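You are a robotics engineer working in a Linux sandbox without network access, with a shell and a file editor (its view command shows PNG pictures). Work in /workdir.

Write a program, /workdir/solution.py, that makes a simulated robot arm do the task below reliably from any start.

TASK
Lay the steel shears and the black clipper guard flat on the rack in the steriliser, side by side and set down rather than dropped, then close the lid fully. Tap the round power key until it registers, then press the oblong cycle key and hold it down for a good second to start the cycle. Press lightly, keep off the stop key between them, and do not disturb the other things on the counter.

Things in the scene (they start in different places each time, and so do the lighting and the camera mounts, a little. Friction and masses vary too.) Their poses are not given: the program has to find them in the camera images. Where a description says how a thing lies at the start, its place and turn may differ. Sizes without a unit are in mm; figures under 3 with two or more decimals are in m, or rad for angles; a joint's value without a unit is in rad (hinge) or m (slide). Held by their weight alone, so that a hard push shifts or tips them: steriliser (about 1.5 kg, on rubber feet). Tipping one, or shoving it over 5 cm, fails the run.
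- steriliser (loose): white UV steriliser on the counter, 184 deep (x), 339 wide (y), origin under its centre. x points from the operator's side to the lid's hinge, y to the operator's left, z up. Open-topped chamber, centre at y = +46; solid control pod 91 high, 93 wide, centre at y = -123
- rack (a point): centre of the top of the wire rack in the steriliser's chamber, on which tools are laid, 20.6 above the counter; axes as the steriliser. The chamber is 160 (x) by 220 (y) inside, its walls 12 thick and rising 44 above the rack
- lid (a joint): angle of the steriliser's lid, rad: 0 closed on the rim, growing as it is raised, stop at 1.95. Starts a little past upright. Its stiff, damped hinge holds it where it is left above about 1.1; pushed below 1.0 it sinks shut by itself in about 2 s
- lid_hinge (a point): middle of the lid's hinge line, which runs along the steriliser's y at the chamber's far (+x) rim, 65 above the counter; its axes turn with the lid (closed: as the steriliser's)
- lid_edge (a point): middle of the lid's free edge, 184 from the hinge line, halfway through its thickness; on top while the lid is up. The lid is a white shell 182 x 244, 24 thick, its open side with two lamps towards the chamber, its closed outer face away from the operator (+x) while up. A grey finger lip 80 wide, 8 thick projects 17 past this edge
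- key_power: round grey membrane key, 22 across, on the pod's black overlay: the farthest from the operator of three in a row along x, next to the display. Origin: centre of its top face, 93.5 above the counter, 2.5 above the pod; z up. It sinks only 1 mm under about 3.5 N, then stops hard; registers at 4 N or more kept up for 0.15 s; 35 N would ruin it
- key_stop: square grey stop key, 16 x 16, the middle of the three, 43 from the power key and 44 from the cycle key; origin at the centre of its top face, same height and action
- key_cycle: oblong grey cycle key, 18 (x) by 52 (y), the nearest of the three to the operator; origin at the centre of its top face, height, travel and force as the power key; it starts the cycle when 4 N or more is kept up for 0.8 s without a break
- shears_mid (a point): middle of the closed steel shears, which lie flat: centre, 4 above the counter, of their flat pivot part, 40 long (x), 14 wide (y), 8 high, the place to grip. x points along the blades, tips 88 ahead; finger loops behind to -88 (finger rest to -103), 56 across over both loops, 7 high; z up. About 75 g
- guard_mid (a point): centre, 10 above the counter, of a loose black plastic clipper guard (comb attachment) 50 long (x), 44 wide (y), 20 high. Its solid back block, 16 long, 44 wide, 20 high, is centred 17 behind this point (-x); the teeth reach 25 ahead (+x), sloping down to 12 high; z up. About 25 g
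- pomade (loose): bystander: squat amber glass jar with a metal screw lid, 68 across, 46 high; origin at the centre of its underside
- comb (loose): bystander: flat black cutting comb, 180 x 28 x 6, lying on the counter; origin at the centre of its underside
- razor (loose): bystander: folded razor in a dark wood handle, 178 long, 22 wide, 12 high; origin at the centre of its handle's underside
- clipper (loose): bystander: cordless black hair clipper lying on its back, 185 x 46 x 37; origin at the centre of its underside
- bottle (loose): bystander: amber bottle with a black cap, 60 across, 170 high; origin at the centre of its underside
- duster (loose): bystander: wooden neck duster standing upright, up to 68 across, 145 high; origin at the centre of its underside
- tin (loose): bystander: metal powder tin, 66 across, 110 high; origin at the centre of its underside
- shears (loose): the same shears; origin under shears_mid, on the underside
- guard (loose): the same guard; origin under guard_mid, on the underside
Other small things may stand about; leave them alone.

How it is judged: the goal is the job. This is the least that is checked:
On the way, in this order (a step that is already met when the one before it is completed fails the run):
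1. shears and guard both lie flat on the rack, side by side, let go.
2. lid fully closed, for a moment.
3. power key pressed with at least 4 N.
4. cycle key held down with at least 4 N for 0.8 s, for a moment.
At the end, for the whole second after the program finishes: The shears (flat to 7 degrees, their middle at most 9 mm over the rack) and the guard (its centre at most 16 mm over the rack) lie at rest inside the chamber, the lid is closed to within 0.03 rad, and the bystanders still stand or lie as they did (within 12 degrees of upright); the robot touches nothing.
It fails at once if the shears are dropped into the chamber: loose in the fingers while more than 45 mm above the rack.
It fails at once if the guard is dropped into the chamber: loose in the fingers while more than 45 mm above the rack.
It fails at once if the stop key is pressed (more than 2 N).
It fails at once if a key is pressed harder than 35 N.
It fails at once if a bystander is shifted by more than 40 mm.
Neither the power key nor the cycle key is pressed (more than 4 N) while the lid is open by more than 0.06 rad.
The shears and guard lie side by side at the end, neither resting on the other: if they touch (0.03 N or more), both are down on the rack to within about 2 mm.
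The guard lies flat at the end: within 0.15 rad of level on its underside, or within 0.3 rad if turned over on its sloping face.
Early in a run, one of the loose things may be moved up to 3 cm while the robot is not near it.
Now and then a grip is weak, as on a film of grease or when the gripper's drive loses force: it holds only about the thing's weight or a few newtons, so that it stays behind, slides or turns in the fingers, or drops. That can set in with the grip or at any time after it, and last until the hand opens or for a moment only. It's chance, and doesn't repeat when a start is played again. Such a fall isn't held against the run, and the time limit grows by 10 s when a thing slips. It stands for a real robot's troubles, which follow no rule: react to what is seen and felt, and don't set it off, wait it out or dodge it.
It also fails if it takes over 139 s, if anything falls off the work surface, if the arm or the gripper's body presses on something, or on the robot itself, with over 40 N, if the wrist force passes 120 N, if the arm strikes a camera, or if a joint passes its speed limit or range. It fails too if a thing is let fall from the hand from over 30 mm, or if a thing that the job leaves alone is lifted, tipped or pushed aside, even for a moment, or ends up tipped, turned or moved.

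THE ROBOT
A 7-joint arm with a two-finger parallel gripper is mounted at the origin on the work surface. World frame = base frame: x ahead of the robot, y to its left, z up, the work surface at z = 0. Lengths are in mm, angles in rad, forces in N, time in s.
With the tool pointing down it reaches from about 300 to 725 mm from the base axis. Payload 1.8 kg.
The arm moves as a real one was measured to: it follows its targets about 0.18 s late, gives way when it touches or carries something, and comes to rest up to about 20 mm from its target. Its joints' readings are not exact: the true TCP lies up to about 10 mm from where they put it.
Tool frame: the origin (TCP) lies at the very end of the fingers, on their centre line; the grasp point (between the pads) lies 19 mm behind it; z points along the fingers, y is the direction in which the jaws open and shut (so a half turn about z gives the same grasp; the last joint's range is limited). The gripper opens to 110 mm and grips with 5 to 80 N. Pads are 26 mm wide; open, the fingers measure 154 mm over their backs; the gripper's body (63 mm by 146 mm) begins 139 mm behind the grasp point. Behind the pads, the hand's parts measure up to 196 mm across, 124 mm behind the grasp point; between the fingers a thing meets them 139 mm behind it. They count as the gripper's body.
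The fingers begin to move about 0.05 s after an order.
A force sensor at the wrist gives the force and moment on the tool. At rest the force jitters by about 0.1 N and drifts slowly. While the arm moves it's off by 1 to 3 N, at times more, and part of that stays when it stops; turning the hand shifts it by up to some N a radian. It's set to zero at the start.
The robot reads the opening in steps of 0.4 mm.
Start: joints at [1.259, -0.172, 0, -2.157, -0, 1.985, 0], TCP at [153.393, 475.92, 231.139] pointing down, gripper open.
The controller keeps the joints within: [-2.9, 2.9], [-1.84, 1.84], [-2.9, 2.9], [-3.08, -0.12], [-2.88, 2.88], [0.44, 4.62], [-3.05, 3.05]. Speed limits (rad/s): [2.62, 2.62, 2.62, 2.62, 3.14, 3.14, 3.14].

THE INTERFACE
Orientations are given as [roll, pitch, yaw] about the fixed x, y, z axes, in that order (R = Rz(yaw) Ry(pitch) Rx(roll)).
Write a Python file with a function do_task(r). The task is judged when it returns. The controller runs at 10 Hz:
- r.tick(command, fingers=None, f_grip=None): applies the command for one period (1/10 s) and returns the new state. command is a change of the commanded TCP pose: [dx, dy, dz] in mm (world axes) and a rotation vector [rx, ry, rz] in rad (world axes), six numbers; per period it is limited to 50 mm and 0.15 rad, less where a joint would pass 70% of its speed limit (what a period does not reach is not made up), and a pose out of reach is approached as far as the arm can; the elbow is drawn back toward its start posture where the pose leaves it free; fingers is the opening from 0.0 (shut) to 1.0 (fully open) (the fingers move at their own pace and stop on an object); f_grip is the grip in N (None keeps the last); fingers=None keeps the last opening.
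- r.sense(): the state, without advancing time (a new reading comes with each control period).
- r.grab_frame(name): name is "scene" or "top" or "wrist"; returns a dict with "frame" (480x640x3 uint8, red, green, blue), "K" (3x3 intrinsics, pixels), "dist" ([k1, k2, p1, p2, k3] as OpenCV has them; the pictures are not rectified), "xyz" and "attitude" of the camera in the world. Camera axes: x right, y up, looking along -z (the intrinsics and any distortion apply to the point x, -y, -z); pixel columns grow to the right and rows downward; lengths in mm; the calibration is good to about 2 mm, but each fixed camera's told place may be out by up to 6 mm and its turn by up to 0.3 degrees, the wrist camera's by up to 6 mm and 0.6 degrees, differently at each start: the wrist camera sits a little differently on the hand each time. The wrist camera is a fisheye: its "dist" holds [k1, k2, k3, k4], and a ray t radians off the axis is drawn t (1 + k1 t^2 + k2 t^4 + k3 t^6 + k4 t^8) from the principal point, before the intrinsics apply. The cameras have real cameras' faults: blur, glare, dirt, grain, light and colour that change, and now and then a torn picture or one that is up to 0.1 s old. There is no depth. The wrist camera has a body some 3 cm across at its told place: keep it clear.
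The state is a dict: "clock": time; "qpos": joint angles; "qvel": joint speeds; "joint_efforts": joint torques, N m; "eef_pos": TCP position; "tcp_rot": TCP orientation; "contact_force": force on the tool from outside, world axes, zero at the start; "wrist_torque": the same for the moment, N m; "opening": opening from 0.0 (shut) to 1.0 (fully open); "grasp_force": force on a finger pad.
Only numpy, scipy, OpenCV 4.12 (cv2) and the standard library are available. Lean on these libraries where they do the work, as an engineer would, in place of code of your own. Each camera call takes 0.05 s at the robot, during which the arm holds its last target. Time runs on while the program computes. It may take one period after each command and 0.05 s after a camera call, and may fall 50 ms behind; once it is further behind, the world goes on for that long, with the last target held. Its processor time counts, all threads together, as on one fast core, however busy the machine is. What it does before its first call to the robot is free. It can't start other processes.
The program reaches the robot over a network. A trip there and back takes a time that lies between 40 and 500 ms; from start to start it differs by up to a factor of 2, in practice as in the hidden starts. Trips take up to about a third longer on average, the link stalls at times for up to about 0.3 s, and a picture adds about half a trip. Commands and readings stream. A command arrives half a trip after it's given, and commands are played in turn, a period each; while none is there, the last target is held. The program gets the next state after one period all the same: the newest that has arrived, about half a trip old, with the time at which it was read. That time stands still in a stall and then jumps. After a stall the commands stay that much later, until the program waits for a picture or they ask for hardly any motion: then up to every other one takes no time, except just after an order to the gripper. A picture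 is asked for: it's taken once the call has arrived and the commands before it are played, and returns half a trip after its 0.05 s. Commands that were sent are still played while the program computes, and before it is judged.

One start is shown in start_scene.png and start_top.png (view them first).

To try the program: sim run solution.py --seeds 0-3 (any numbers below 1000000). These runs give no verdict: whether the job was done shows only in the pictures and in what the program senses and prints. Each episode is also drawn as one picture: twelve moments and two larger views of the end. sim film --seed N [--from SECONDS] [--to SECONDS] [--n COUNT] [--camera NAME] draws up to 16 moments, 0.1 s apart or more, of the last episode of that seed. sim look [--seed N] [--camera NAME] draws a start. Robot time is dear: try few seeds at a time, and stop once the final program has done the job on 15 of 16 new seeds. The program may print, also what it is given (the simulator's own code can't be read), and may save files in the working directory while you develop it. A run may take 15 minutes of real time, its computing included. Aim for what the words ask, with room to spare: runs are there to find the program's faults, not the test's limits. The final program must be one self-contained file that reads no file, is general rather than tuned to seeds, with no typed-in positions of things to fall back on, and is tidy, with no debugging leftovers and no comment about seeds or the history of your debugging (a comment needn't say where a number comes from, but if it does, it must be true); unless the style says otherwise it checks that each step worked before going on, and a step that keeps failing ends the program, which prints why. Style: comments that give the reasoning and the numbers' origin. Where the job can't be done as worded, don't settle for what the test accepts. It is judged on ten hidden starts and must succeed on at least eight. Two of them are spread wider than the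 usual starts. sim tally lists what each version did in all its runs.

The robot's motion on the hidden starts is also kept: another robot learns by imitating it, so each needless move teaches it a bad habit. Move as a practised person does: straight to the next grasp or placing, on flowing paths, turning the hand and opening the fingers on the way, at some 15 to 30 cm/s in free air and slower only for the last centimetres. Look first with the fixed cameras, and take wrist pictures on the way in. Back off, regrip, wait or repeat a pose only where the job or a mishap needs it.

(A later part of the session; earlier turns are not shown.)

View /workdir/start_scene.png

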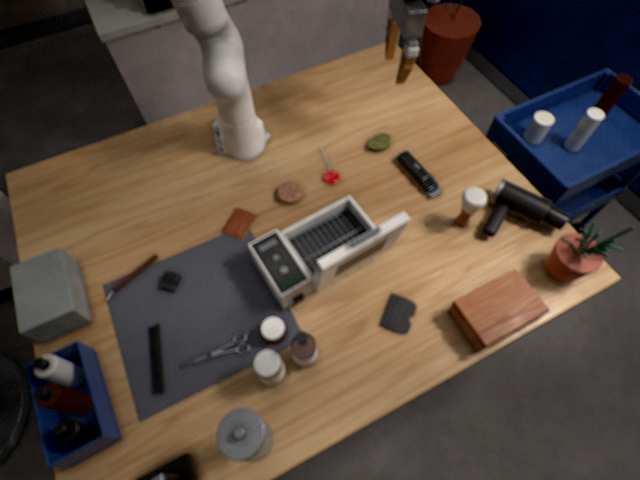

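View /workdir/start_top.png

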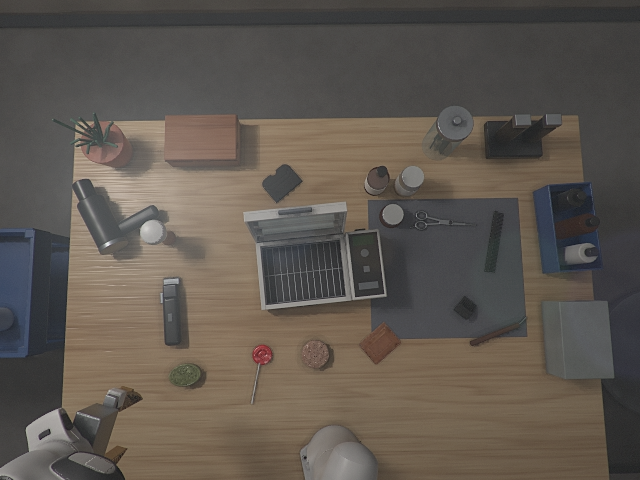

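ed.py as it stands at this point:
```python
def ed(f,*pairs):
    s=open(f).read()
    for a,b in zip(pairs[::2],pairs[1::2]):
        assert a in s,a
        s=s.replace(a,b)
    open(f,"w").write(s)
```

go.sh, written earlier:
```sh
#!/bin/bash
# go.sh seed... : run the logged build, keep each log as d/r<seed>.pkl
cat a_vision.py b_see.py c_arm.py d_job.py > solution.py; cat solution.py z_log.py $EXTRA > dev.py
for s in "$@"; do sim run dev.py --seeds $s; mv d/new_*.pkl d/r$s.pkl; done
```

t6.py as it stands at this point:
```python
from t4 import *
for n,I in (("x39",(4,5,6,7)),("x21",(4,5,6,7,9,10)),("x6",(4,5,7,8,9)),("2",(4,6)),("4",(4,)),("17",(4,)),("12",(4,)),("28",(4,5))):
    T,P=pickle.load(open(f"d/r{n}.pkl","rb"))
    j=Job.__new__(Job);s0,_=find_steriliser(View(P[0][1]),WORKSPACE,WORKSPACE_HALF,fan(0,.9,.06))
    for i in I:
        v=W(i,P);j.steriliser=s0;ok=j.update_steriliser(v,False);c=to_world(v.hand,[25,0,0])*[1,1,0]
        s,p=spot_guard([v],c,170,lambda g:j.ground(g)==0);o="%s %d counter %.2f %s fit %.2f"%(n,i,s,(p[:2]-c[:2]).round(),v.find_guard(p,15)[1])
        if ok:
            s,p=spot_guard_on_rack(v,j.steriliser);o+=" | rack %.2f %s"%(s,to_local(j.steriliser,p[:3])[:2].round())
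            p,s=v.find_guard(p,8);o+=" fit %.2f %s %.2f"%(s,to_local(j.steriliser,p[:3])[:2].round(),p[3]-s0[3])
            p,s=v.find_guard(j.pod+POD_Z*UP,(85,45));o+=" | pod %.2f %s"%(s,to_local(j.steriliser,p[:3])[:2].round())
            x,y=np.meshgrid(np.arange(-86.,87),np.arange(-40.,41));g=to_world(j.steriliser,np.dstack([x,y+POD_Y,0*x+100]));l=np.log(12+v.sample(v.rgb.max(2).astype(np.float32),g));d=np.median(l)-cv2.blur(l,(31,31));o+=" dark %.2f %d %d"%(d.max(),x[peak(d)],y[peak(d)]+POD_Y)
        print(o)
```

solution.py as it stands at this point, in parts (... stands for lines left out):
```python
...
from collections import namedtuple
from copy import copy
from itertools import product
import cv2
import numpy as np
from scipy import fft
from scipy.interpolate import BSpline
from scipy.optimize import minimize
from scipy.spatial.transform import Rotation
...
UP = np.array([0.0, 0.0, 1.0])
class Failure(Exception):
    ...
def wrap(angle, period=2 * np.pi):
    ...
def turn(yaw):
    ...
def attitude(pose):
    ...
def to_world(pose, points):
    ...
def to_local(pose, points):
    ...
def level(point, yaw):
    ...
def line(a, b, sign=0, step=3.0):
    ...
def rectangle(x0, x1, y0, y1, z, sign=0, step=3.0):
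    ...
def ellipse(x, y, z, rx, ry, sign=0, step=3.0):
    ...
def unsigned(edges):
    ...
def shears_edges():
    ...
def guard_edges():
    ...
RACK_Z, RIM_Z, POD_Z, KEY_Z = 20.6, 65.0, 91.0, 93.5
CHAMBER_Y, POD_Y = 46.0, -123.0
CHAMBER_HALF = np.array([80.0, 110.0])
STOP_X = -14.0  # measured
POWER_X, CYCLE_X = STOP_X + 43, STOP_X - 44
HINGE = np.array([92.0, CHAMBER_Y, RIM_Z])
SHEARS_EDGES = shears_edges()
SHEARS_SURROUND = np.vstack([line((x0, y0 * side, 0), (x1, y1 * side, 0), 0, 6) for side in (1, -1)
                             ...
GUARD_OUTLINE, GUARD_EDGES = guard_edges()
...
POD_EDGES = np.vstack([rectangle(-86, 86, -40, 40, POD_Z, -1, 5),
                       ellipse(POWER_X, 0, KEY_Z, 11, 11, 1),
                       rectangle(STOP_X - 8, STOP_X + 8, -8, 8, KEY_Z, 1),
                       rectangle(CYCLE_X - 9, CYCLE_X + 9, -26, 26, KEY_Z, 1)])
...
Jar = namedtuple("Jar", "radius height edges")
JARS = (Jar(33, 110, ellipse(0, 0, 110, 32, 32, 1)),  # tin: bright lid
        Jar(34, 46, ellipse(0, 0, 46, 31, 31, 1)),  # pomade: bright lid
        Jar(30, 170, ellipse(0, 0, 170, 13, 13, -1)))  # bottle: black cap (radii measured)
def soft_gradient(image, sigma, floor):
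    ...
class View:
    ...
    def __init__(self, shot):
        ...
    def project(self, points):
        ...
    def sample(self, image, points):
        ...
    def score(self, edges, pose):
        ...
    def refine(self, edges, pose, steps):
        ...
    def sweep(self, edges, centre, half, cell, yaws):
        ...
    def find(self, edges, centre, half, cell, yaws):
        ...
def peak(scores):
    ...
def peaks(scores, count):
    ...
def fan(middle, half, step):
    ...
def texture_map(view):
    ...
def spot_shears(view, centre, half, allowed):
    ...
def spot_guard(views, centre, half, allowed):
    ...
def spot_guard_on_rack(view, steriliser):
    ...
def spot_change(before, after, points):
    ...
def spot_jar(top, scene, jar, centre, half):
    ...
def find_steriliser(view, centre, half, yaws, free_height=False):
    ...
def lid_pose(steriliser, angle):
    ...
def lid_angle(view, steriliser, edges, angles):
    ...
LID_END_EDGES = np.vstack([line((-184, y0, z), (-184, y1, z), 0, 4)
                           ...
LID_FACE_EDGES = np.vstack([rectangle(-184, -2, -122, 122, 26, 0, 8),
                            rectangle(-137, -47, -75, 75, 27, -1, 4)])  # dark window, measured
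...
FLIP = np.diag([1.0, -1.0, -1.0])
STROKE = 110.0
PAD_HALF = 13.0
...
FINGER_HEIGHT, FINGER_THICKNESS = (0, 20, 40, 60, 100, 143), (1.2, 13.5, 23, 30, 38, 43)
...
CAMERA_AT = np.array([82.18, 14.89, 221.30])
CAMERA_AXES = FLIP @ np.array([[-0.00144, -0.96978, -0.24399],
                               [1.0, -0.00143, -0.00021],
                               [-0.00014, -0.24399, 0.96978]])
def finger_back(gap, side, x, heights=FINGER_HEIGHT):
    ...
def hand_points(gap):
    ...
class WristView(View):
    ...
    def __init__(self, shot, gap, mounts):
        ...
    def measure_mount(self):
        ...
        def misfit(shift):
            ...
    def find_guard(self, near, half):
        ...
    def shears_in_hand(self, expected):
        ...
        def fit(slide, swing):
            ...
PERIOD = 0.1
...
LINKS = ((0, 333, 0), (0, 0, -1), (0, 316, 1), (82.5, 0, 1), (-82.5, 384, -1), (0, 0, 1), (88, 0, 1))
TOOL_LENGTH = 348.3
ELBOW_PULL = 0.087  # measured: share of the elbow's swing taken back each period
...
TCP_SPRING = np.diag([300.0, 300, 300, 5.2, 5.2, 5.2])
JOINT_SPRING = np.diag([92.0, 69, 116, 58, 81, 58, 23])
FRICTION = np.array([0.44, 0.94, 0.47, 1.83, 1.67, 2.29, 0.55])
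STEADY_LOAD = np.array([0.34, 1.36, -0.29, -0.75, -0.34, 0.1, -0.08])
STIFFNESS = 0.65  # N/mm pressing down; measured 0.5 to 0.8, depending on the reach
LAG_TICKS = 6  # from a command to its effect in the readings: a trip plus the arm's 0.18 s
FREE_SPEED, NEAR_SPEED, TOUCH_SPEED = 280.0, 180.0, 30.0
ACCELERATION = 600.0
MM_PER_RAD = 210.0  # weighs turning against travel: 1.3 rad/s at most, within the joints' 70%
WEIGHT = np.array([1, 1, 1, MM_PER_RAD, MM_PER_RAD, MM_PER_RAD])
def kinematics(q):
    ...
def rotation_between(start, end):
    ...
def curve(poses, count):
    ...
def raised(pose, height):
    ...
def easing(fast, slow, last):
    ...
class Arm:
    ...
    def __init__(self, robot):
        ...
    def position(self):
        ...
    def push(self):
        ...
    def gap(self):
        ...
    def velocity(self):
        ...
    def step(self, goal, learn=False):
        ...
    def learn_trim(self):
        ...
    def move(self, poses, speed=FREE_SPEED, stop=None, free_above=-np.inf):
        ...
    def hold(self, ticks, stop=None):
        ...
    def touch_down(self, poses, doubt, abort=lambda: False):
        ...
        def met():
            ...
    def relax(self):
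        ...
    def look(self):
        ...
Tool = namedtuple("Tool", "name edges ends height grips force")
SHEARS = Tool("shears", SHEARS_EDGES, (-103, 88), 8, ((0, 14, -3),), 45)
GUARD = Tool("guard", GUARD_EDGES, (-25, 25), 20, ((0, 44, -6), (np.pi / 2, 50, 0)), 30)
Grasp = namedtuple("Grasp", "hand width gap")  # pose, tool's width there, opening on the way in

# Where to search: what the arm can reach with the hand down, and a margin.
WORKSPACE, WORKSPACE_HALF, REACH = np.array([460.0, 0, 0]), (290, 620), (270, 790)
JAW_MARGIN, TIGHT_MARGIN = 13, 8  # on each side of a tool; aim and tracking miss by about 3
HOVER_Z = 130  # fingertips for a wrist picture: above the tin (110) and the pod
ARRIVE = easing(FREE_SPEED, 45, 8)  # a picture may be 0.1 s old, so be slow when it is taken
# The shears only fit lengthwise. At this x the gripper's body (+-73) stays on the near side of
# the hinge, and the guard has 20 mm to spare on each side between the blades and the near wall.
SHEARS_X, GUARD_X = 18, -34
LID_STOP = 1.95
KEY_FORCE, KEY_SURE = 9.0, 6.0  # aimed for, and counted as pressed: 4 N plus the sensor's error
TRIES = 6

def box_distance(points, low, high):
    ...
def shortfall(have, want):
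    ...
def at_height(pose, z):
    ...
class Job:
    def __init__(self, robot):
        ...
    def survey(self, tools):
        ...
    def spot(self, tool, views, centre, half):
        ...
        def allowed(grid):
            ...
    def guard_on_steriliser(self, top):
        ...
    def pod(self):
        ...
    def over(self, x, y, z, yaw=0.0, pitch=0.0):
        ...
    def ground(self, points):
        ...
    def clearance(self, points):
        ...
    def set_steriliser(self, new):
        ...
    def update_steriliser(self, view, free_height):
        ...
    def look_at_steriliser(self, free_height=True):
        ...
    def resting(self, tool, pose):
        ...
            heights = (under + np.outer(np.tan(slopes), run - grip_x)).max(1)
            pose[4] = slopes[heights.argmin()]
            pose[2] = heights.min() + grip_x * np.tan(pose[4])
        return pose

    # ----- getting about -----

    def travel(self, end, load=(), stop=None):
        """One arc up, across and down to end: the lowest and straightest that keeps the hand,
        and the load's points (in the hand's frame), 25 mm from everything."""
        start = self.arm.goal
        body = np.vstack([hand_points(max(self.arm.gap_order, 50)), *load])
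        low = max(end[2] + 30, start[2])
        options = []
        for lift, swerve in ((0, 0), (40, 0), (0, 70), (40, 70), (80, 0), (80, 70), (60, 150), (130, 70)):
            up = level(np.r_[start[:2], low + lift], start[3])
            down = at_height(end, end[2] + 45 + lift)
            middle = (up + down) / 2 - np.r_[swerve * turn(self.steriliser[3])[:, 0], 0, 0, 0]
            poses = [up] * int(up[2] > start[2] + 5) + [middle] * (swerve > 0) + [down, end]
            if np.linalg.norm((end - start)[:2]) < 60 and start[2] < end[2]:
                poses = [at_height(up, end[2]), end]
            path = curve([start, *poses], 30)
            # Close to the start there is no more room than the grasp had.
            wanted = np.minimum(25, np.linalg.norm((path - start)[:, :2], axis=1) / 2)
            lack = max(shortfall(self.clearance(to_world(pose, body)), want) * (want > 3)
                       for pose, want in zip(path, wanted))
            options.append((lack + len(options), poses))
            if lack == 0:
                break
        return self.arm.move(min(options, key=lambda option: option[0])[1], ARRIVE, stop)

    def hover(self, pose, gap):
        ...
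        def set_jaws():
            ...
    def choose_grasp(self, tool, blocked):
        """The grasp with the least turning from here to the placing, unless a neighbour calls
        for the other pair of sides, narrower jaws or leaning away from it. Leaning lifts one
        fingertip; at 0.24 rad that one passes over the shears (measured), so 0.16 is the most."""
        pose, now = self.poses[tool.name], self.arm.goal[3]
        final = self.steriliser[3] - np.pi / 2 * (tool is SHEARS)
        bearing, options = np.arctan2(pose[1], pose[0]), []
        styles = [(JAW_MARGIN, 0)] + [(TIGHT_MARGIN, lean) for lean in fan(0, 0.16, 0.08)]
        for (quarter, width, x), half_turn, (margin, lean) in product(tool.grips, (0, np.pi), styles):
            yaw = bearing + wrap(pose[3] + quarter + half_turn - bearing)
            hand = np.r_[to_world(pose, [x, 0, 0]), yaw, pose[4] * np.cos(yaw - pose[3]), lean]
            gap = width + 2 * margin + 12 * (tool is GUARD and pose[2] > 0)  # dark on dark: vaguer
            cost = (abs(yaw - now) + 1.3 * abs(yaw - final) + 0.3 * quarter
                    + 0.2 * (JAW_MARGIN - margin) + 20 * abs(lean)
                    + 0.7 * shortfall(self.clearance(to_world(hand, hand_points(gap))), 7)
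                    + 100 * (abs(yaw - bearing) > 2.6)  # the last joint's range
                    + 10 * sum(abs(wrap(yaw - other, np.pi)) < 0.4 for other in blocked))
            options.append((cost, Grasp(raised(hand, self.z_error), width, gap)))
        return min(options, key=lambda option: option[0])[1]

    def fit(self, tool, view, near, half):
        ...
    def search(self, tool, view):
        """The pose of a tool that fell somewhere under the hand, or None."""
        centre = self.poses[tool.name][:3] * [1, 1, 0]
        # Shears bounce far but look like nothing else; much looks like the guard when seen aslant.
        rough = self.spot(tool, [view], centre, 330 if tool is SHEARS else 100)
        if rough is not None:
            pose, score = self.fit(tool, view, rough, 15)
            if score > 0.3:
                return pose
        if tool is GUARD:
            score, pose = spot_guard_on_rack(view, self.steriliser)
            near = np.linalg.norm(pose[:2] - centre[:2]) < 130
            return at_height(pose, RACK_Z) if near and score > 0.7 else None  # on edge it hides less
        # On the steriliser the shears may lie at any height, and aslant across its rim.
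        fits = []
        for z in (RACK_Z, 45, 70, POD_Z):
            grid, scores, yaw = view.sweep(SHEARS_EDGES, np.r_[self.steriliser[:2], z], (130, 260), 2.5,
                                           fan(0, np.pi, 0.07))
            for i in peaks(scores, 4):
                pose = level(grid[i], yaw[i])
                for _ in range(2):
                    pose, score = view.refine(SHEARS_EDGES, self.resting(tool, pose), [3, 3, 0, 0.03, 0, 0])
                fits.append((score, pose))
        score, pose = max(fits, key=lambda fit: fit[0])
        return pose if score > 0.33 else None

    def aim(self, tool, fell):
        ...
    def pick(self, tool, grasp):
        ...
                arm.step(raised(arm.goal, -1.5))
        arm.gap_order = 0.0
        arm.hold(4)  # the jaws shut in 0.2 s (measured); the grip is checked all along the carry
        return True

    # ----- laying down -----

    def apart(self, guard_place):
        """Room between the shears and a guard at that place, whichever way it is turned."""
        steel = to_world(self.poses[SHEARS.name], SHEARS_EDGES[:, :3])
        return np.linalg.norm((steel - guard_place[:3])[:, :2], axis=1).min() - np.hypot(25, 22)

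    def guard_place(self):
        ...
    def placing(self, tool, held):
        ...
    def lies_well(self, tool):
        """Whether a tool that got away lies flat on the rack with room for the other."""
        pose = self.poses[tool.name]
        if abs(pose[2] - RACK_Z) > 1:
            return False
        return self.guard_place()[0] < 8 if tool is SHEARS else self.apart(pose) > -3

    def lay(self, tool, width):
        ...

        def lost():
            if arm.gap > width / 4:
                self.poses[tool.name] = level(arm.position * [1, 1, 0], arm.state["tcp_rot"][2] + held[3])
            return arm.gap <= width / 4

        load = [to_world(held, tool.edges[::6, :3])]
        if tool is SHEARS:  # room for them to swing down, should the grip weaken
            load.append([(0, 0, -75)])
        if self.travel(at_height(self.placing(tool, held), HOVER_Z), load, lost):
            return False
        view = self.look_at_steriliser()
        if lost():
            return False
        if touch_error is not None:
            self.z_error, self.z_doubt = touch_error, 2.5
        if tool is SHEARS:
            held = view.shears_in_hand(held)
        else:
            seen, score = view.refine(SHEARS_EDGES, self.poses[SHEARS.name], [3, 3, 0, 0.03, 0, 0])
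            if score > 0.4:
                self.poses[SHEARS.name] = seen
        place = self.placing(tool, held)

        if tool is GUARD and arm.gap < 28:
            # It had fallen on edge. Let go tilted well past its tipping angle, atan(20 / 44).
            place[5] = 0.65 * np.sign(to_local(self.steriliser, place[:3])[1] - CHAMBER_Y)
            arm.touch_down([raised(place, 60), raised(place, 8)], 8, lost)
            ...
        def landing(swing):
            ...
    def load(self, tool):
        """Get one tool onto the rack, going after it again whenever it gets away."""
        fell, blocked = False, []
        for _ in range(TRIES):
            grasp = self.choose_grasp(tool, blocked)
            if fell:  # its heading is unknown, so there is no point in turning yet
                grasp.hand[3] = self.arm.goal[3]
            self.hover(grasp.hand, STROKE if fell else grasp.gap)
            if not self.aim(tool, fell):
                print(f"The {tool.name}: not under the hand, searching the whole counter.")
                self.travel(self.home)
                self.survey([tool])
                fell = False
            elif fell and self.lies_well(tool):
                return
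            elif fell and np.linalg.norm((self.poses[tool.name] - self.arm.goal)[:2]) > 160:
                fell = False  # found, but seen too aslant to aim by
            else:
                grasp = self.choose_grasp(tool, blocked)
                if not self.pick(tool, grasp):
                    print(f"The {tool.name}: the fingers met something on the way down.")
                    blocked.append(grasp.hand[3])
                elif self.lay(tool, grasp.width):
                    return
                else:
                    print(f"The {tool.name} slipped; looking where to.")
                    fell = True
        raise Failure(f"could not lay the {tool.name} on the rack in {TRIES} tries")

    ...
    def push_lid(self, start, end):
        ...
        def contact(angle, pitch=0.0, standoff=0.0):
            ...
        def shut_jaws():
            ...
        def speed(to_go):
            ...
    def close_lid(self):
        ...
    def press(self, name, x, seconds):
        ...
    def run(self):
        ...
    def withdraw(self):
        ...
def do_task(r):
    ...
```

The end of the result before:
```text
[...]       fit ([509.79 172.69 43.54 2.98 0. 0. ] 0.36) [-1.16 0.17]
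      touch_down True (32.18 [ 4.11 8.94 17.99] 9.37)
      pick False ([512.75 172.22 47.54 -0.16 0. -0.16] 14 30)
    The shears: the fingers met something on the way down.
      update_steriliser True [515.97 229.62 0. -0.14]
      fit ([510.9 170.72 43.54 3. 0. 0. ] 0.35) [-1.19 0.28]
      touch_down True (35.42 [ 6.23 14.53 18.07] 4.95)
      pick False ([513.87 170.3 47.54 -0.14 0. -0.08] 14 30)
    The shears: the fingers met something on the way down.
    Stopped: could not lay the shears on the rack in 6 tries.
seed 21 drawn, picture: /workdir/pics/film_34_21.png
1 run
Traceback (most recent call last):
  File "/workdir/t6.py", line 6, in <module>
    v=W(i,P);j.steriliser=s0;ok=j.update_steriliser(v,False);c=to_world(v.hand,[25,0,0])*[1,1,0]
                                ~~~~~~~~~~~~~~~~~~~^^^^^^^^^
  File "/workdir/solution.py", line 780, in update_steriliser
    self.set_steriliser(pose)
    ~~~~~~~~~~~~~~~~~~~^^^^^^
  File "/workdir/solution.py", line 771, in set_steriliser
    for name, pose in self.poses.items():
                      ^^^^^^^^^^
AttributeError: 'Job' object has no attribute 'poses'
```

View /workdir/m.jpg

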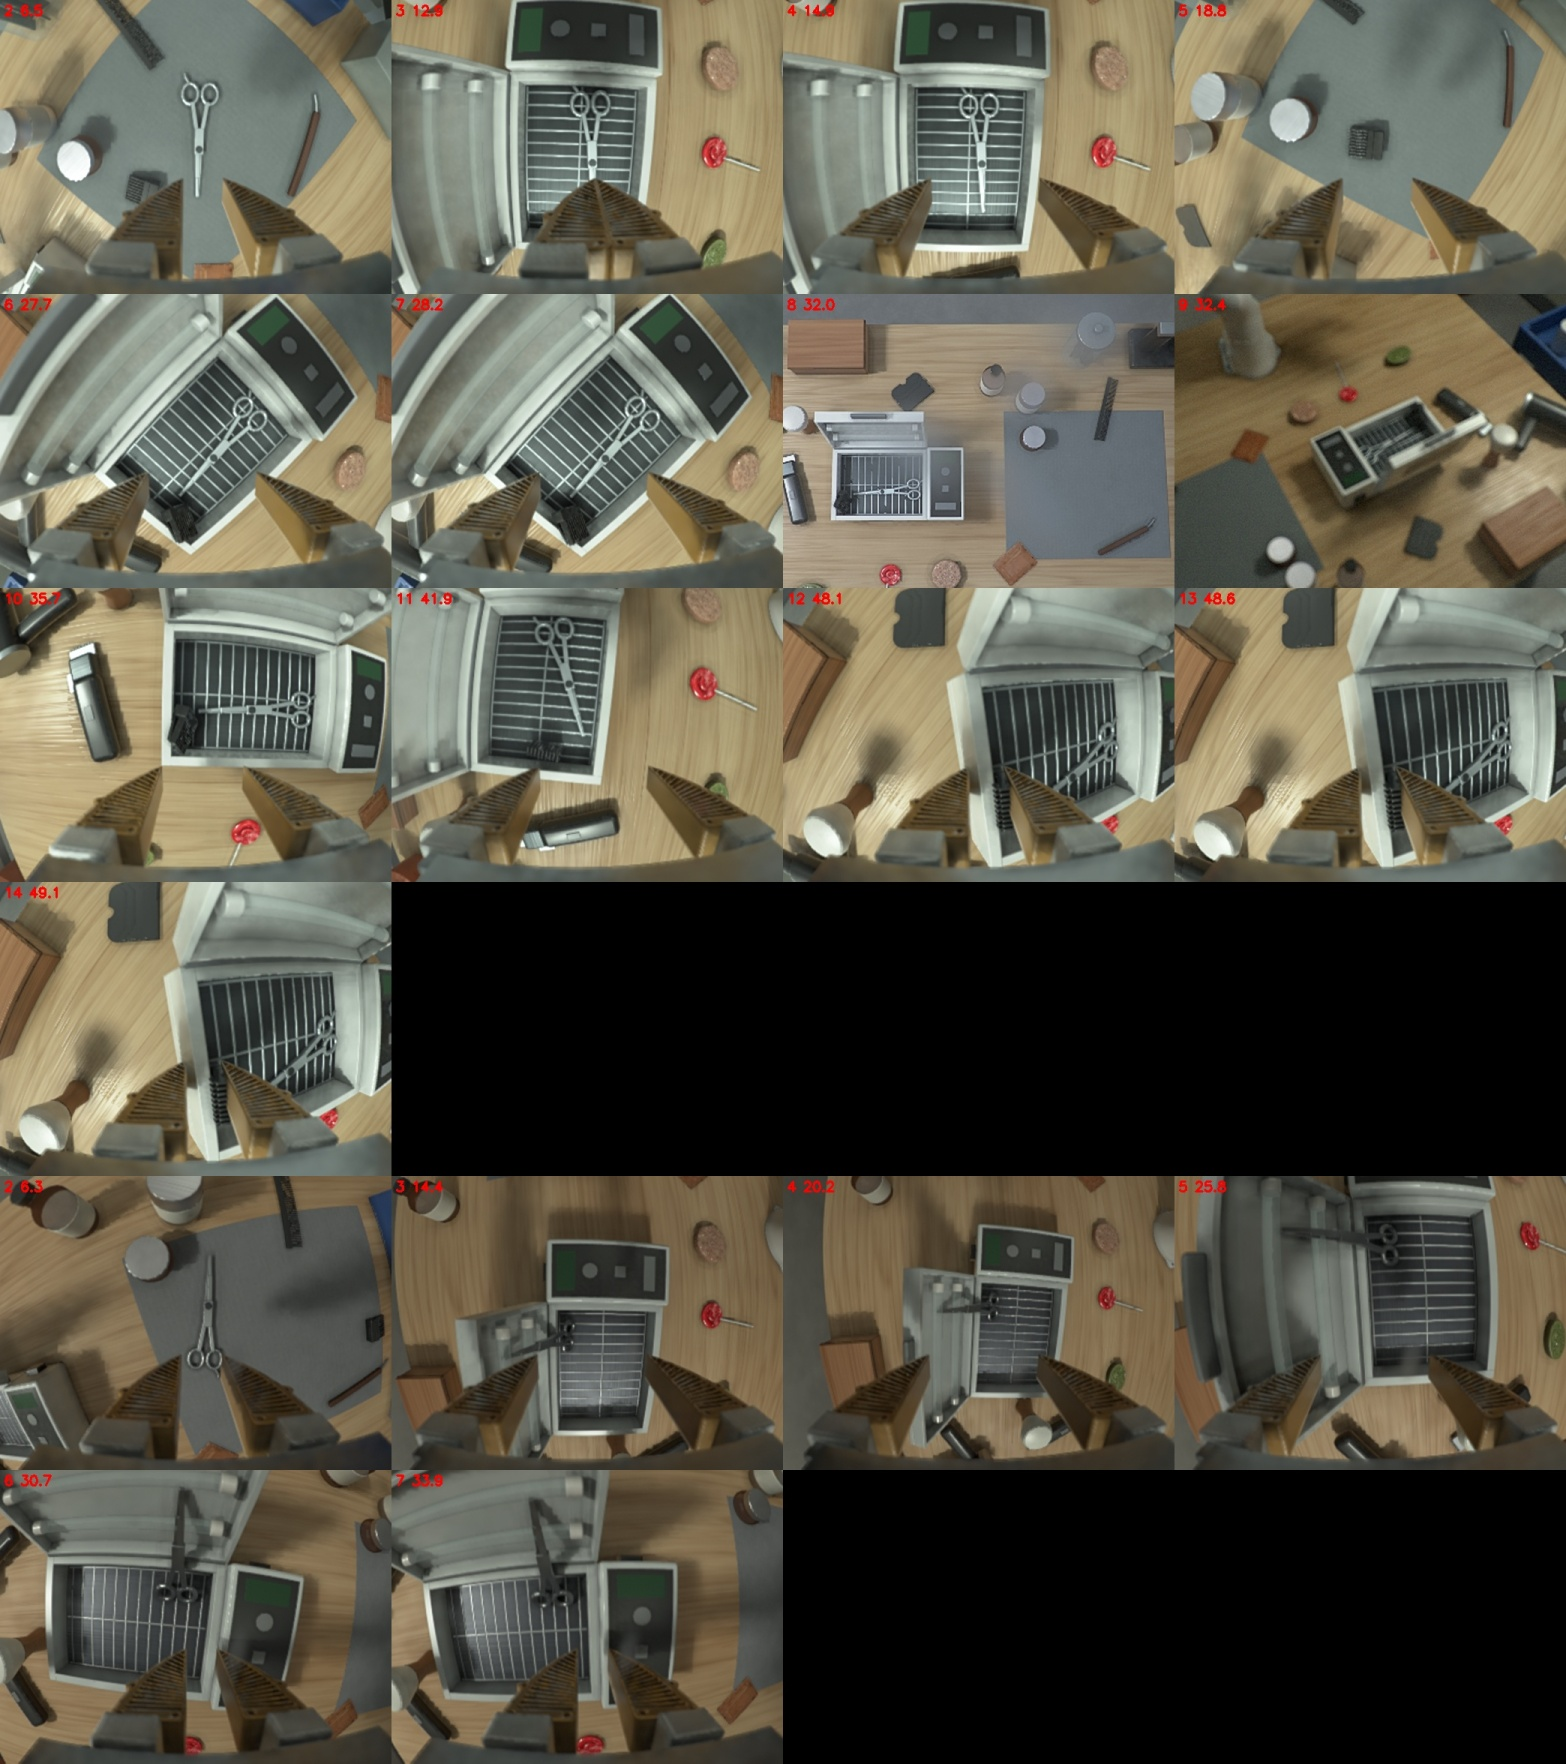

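```bash
cd /workdir; cp d/r39.pkl d/ry39.pkl; cp d/r21.pkl d/ry21.pkl; python3 - <<'E'
from ed import ed
ed("d_job.py",
"ARRIVE = easing(FREE_SPEED, 45, 8)  # a picture may be 0.1 s old, so be slow when it is taken\n",
"# A tool that slips from high up or at speed tumbles and flies far, so it is carried low and calmly.\nCARRY_Z, CARRY_SPEED = 105, 220.0\n",
"def travel(self, end, load=(), stop=None)","def travel(self, end, speed=FREE_SPEED, load=(), stop=None)",
"        return self.arm.move(min(options, key=lambda option: option[0])[1], ARRIVE, stop)","        # A picture follows, and it may be 0.1 s old, so arrive slowly.\n        return self.arm.move(min(options, key=lambda option: option[0])[1], easing(speed, 45, 8), stop)",
"for lift, swerve in ((0, 0), (40, 0), (0, 70), (40, 70), (80, 0), (80, 70), (60, 150), (130, 70)):","for lift, swerve in sorted(product((0, 20, 45, 80, 130), (0, 50, 120)), key=lambda o: 2 * o[0] + o[1]):",
"end[2] + 45 + lift)","end[2] + 35 + lift / 2)","lack + len(options)","lack + 0.5 * len(options)",
"""        if tool is SHEARS:  # room for them to swing down, should the grip weaken
            load.append([(0, 0, -75)])
        if self.travel(at_height(self.placing(tool, held), HOVER_Z), load, lost):
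            return False
""","""        if self.travel(at_height(self.placing(tool, held), CARRY_Z), CARRY_SPEED, load, lost):
            return False
""",
"""            cost = (abs(yaw - now)""","""            # Nothing else may stand between the jaws either: they would grip the chamber's wall.
            between = line((0, -gap / 2, 15), (0, gap / 2, 15), step=4)[:, :3]
            if self.clearance(to_world(hand, between)) < 0:
                continue
            cost = (abs(yaw - now)""",
"""        return min(options, key=lambda option: option[0])[1]

    def fit""","""        if not options:
            raise Failure(f"no room for the fingers around the {tool.name}")
        return min(options, key=lambda option: option[0])[1]

    def fit""",
"""            grasp = self.choose_grasp(tool, blocked)
            if fell:  # its heading is unknown, so there is no point in turning yet
                grasp.hand[3] = self.arm.goal[3]
            self.hover(grasp.hand, STROKE if fell else grasp.gap)
""","""            if fell:  # its heading is unknown, so no turning yet; wide jaws hide the least
                self.hover(level(self.poses[tool.name][:3], self.arm.goal[3]), STROKE)
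            else:
                grasp = self.choose_grasp(tool, blocked)
                self.hover(grasp.hand, grasp.gap)
""",
"""            seen, score = view.refine(SHEARS_EDGES, self.poses[SHEARS.name], [3, 3, 0, 0.03, 0, 0])
            if score > 0.4:
                self.poses[SHEARS.name] = seen
""","""            self.update_shears(view)
""",
"    def apart(",'''    def update_shears(self, view):
        """Check where on the rack the shears lie by now."""
        pose, score = self.fit(SHEARS, view, self.poses[SHEARS.name], 30)
        if score > 0.4:
            self.poses[SHEARS.name] = pose

    def apart(''',
"            score, pose = spot_guard_on_rack","            self.update_shears(view)\n            score, pose = spot_guard_on_rack","self.apart(pose) > -3","self.apart(pose) > -6")
E
./go.sh; sed -i 's/j=Job.__new__(Job);/j=Job.__new__(Job);j.poses={};/' t6.py; python3 t6.py | grep rack | cut -c1-6,40-72 | paste - - -
sed 's/return pose if score > 0.33 else None/return pose,score/' solution.py > s2.py; python3 - <<'E'
from s2 import *
import pickle
np.set_printoptions(suppress=True,precision=2)
for n,I in (("x39",(4,6)),("x21",(4,6)),("x6",(4,7)),("28",(4,)),("2",(6,)),("y39",(4,11)),("y21",(3,4,5,6)),("12",(5,)),("17",(5,))):
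    T,P=pickle.load(open(f"d/r{n}.pkl","rb"))
    for i in I:
        j=Job.__new__(Job);j.poses={};j.jars=[np.zeros(3)];j.steriliser,_=find_steriliser(View(P[0][1]),WORKSPACE,WORKSPACE_HALF,fan(0,.9,.06))
        v=WristView(P[i][1],P[i][2]["opening"]*110,[]);j.update_steriliser(v,False);j.poses={"shears":v.hand};print(n,i,j.search(SHEARS,v))
E
```

```text
x39 4 38 | rack 0.57 [ -1. 134.] fit 0.	x39 6  | rack 0.62 [17. 65.] fit 0.40 [	x21 4 26 | rack 0.65 [-11. 134.] fit 0.
x21 6 48 | rack 0.64 [-14. 134.] fit 0.	x21 7  rack 0.32 [ 58. 124.] fit 0.52 [	x21 9  | rack 0.93 [47. 18.] fit 0.46 [
x6 4 c| rack 0.53 [58. 21.] fit 0.38 [5	x6 5 c| rack 0.73 [  5. -42.] fit 0.26 	x6 7 c0 | rack 0.78 [-47.  92.] fit 0.3
x6 8 c1 | rack 0.75 [-58.  65.] fit 0.2	2 6 co rack 0.83 [-47.  67.] fit 0.27 [	17 4 c| rack 0.53 [  8. 134.] fit 0.42 
28 4 c0 | rack 0.56 [ 15. 134.] fit 0.5		
x39 4 (array([486.34, 208.06,  20.6 ,   1.7 ,   0.  ,   0.  ]), np.float64(0.825267091760601))
x39 6 (array([484.88, 208.01,  20.6 ,   1.7 ,   0.  ,   0.  ]), np.float64(0.8127752874916933))
x21 4 (array([527.03, 256.92,  20.6 ,  -1.59,   0.  ,   0.  ]), np.float64(0.6660069285455621))
x21 6 (array([532.17, 255.07,  20.6 ,  -1.59,   0.  ,   0.  ]), np.float64(0.6760087375659174))
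x6 4 (array([579.19,  98.3 ,  20.6 ,   1.55,   0.  ,   0.  ]), np.float64(0.8314559585809429))
x6 7 (array([580.66,  94.93,  20.6 ,   1.55,   0.  ,   0.  ]), np.float64(0.8351048994491918))
28 4 (array([584.36, 141.77,  20.6 ,   1.39,   0.  ,   0.  ]), np.float64(0.7995876276602907))
2 6 (array([574.31, 240.73,  20.6 ,   1.43,   0.  ,   0.  ]), np.float64(0.6591110697843875))
y39 4 (array([492.38, 203.43,  20.6 ,   1.62,   0.  ,   0.  ]), np.float64(0.8222664650919909))
y39 11 (array([496.54, 202.99,  20.6 ,   1.83,   0.  ,   0.  ]), np.float64(0.8386505392732619))
y21 3 (array([597.76, 233.49,  77.97,   1.49,   0.14,   0.  ]), np.float64(0.3691717342047095))
y21 4 (array([568.54, 211.77,  56.96,  -0.15,  -0.36,   0.  ]), np.float64(0.37773190577314847))
y21 5 (array([514.46, 176.96,  45.28,   3.14,   0.3 ,   0.  ]), np.float64(0.44852792723795964))
y21 6 (array([616.27, 323.11,  65.  ,  -1.76,   0.  ,   0.  ]), np.float64(0.39337548177783266))
12 5 (array([517.6 , 319.63,  20.6 ,  -1.69,   0.  ,   0.  ]), np.float64(0.830015997246849))
17 5 (array([525.27,  33.47,  20.6 ,   1.54,   0.  ,   0.  ]), np.float64(0.7327415277636512))
```

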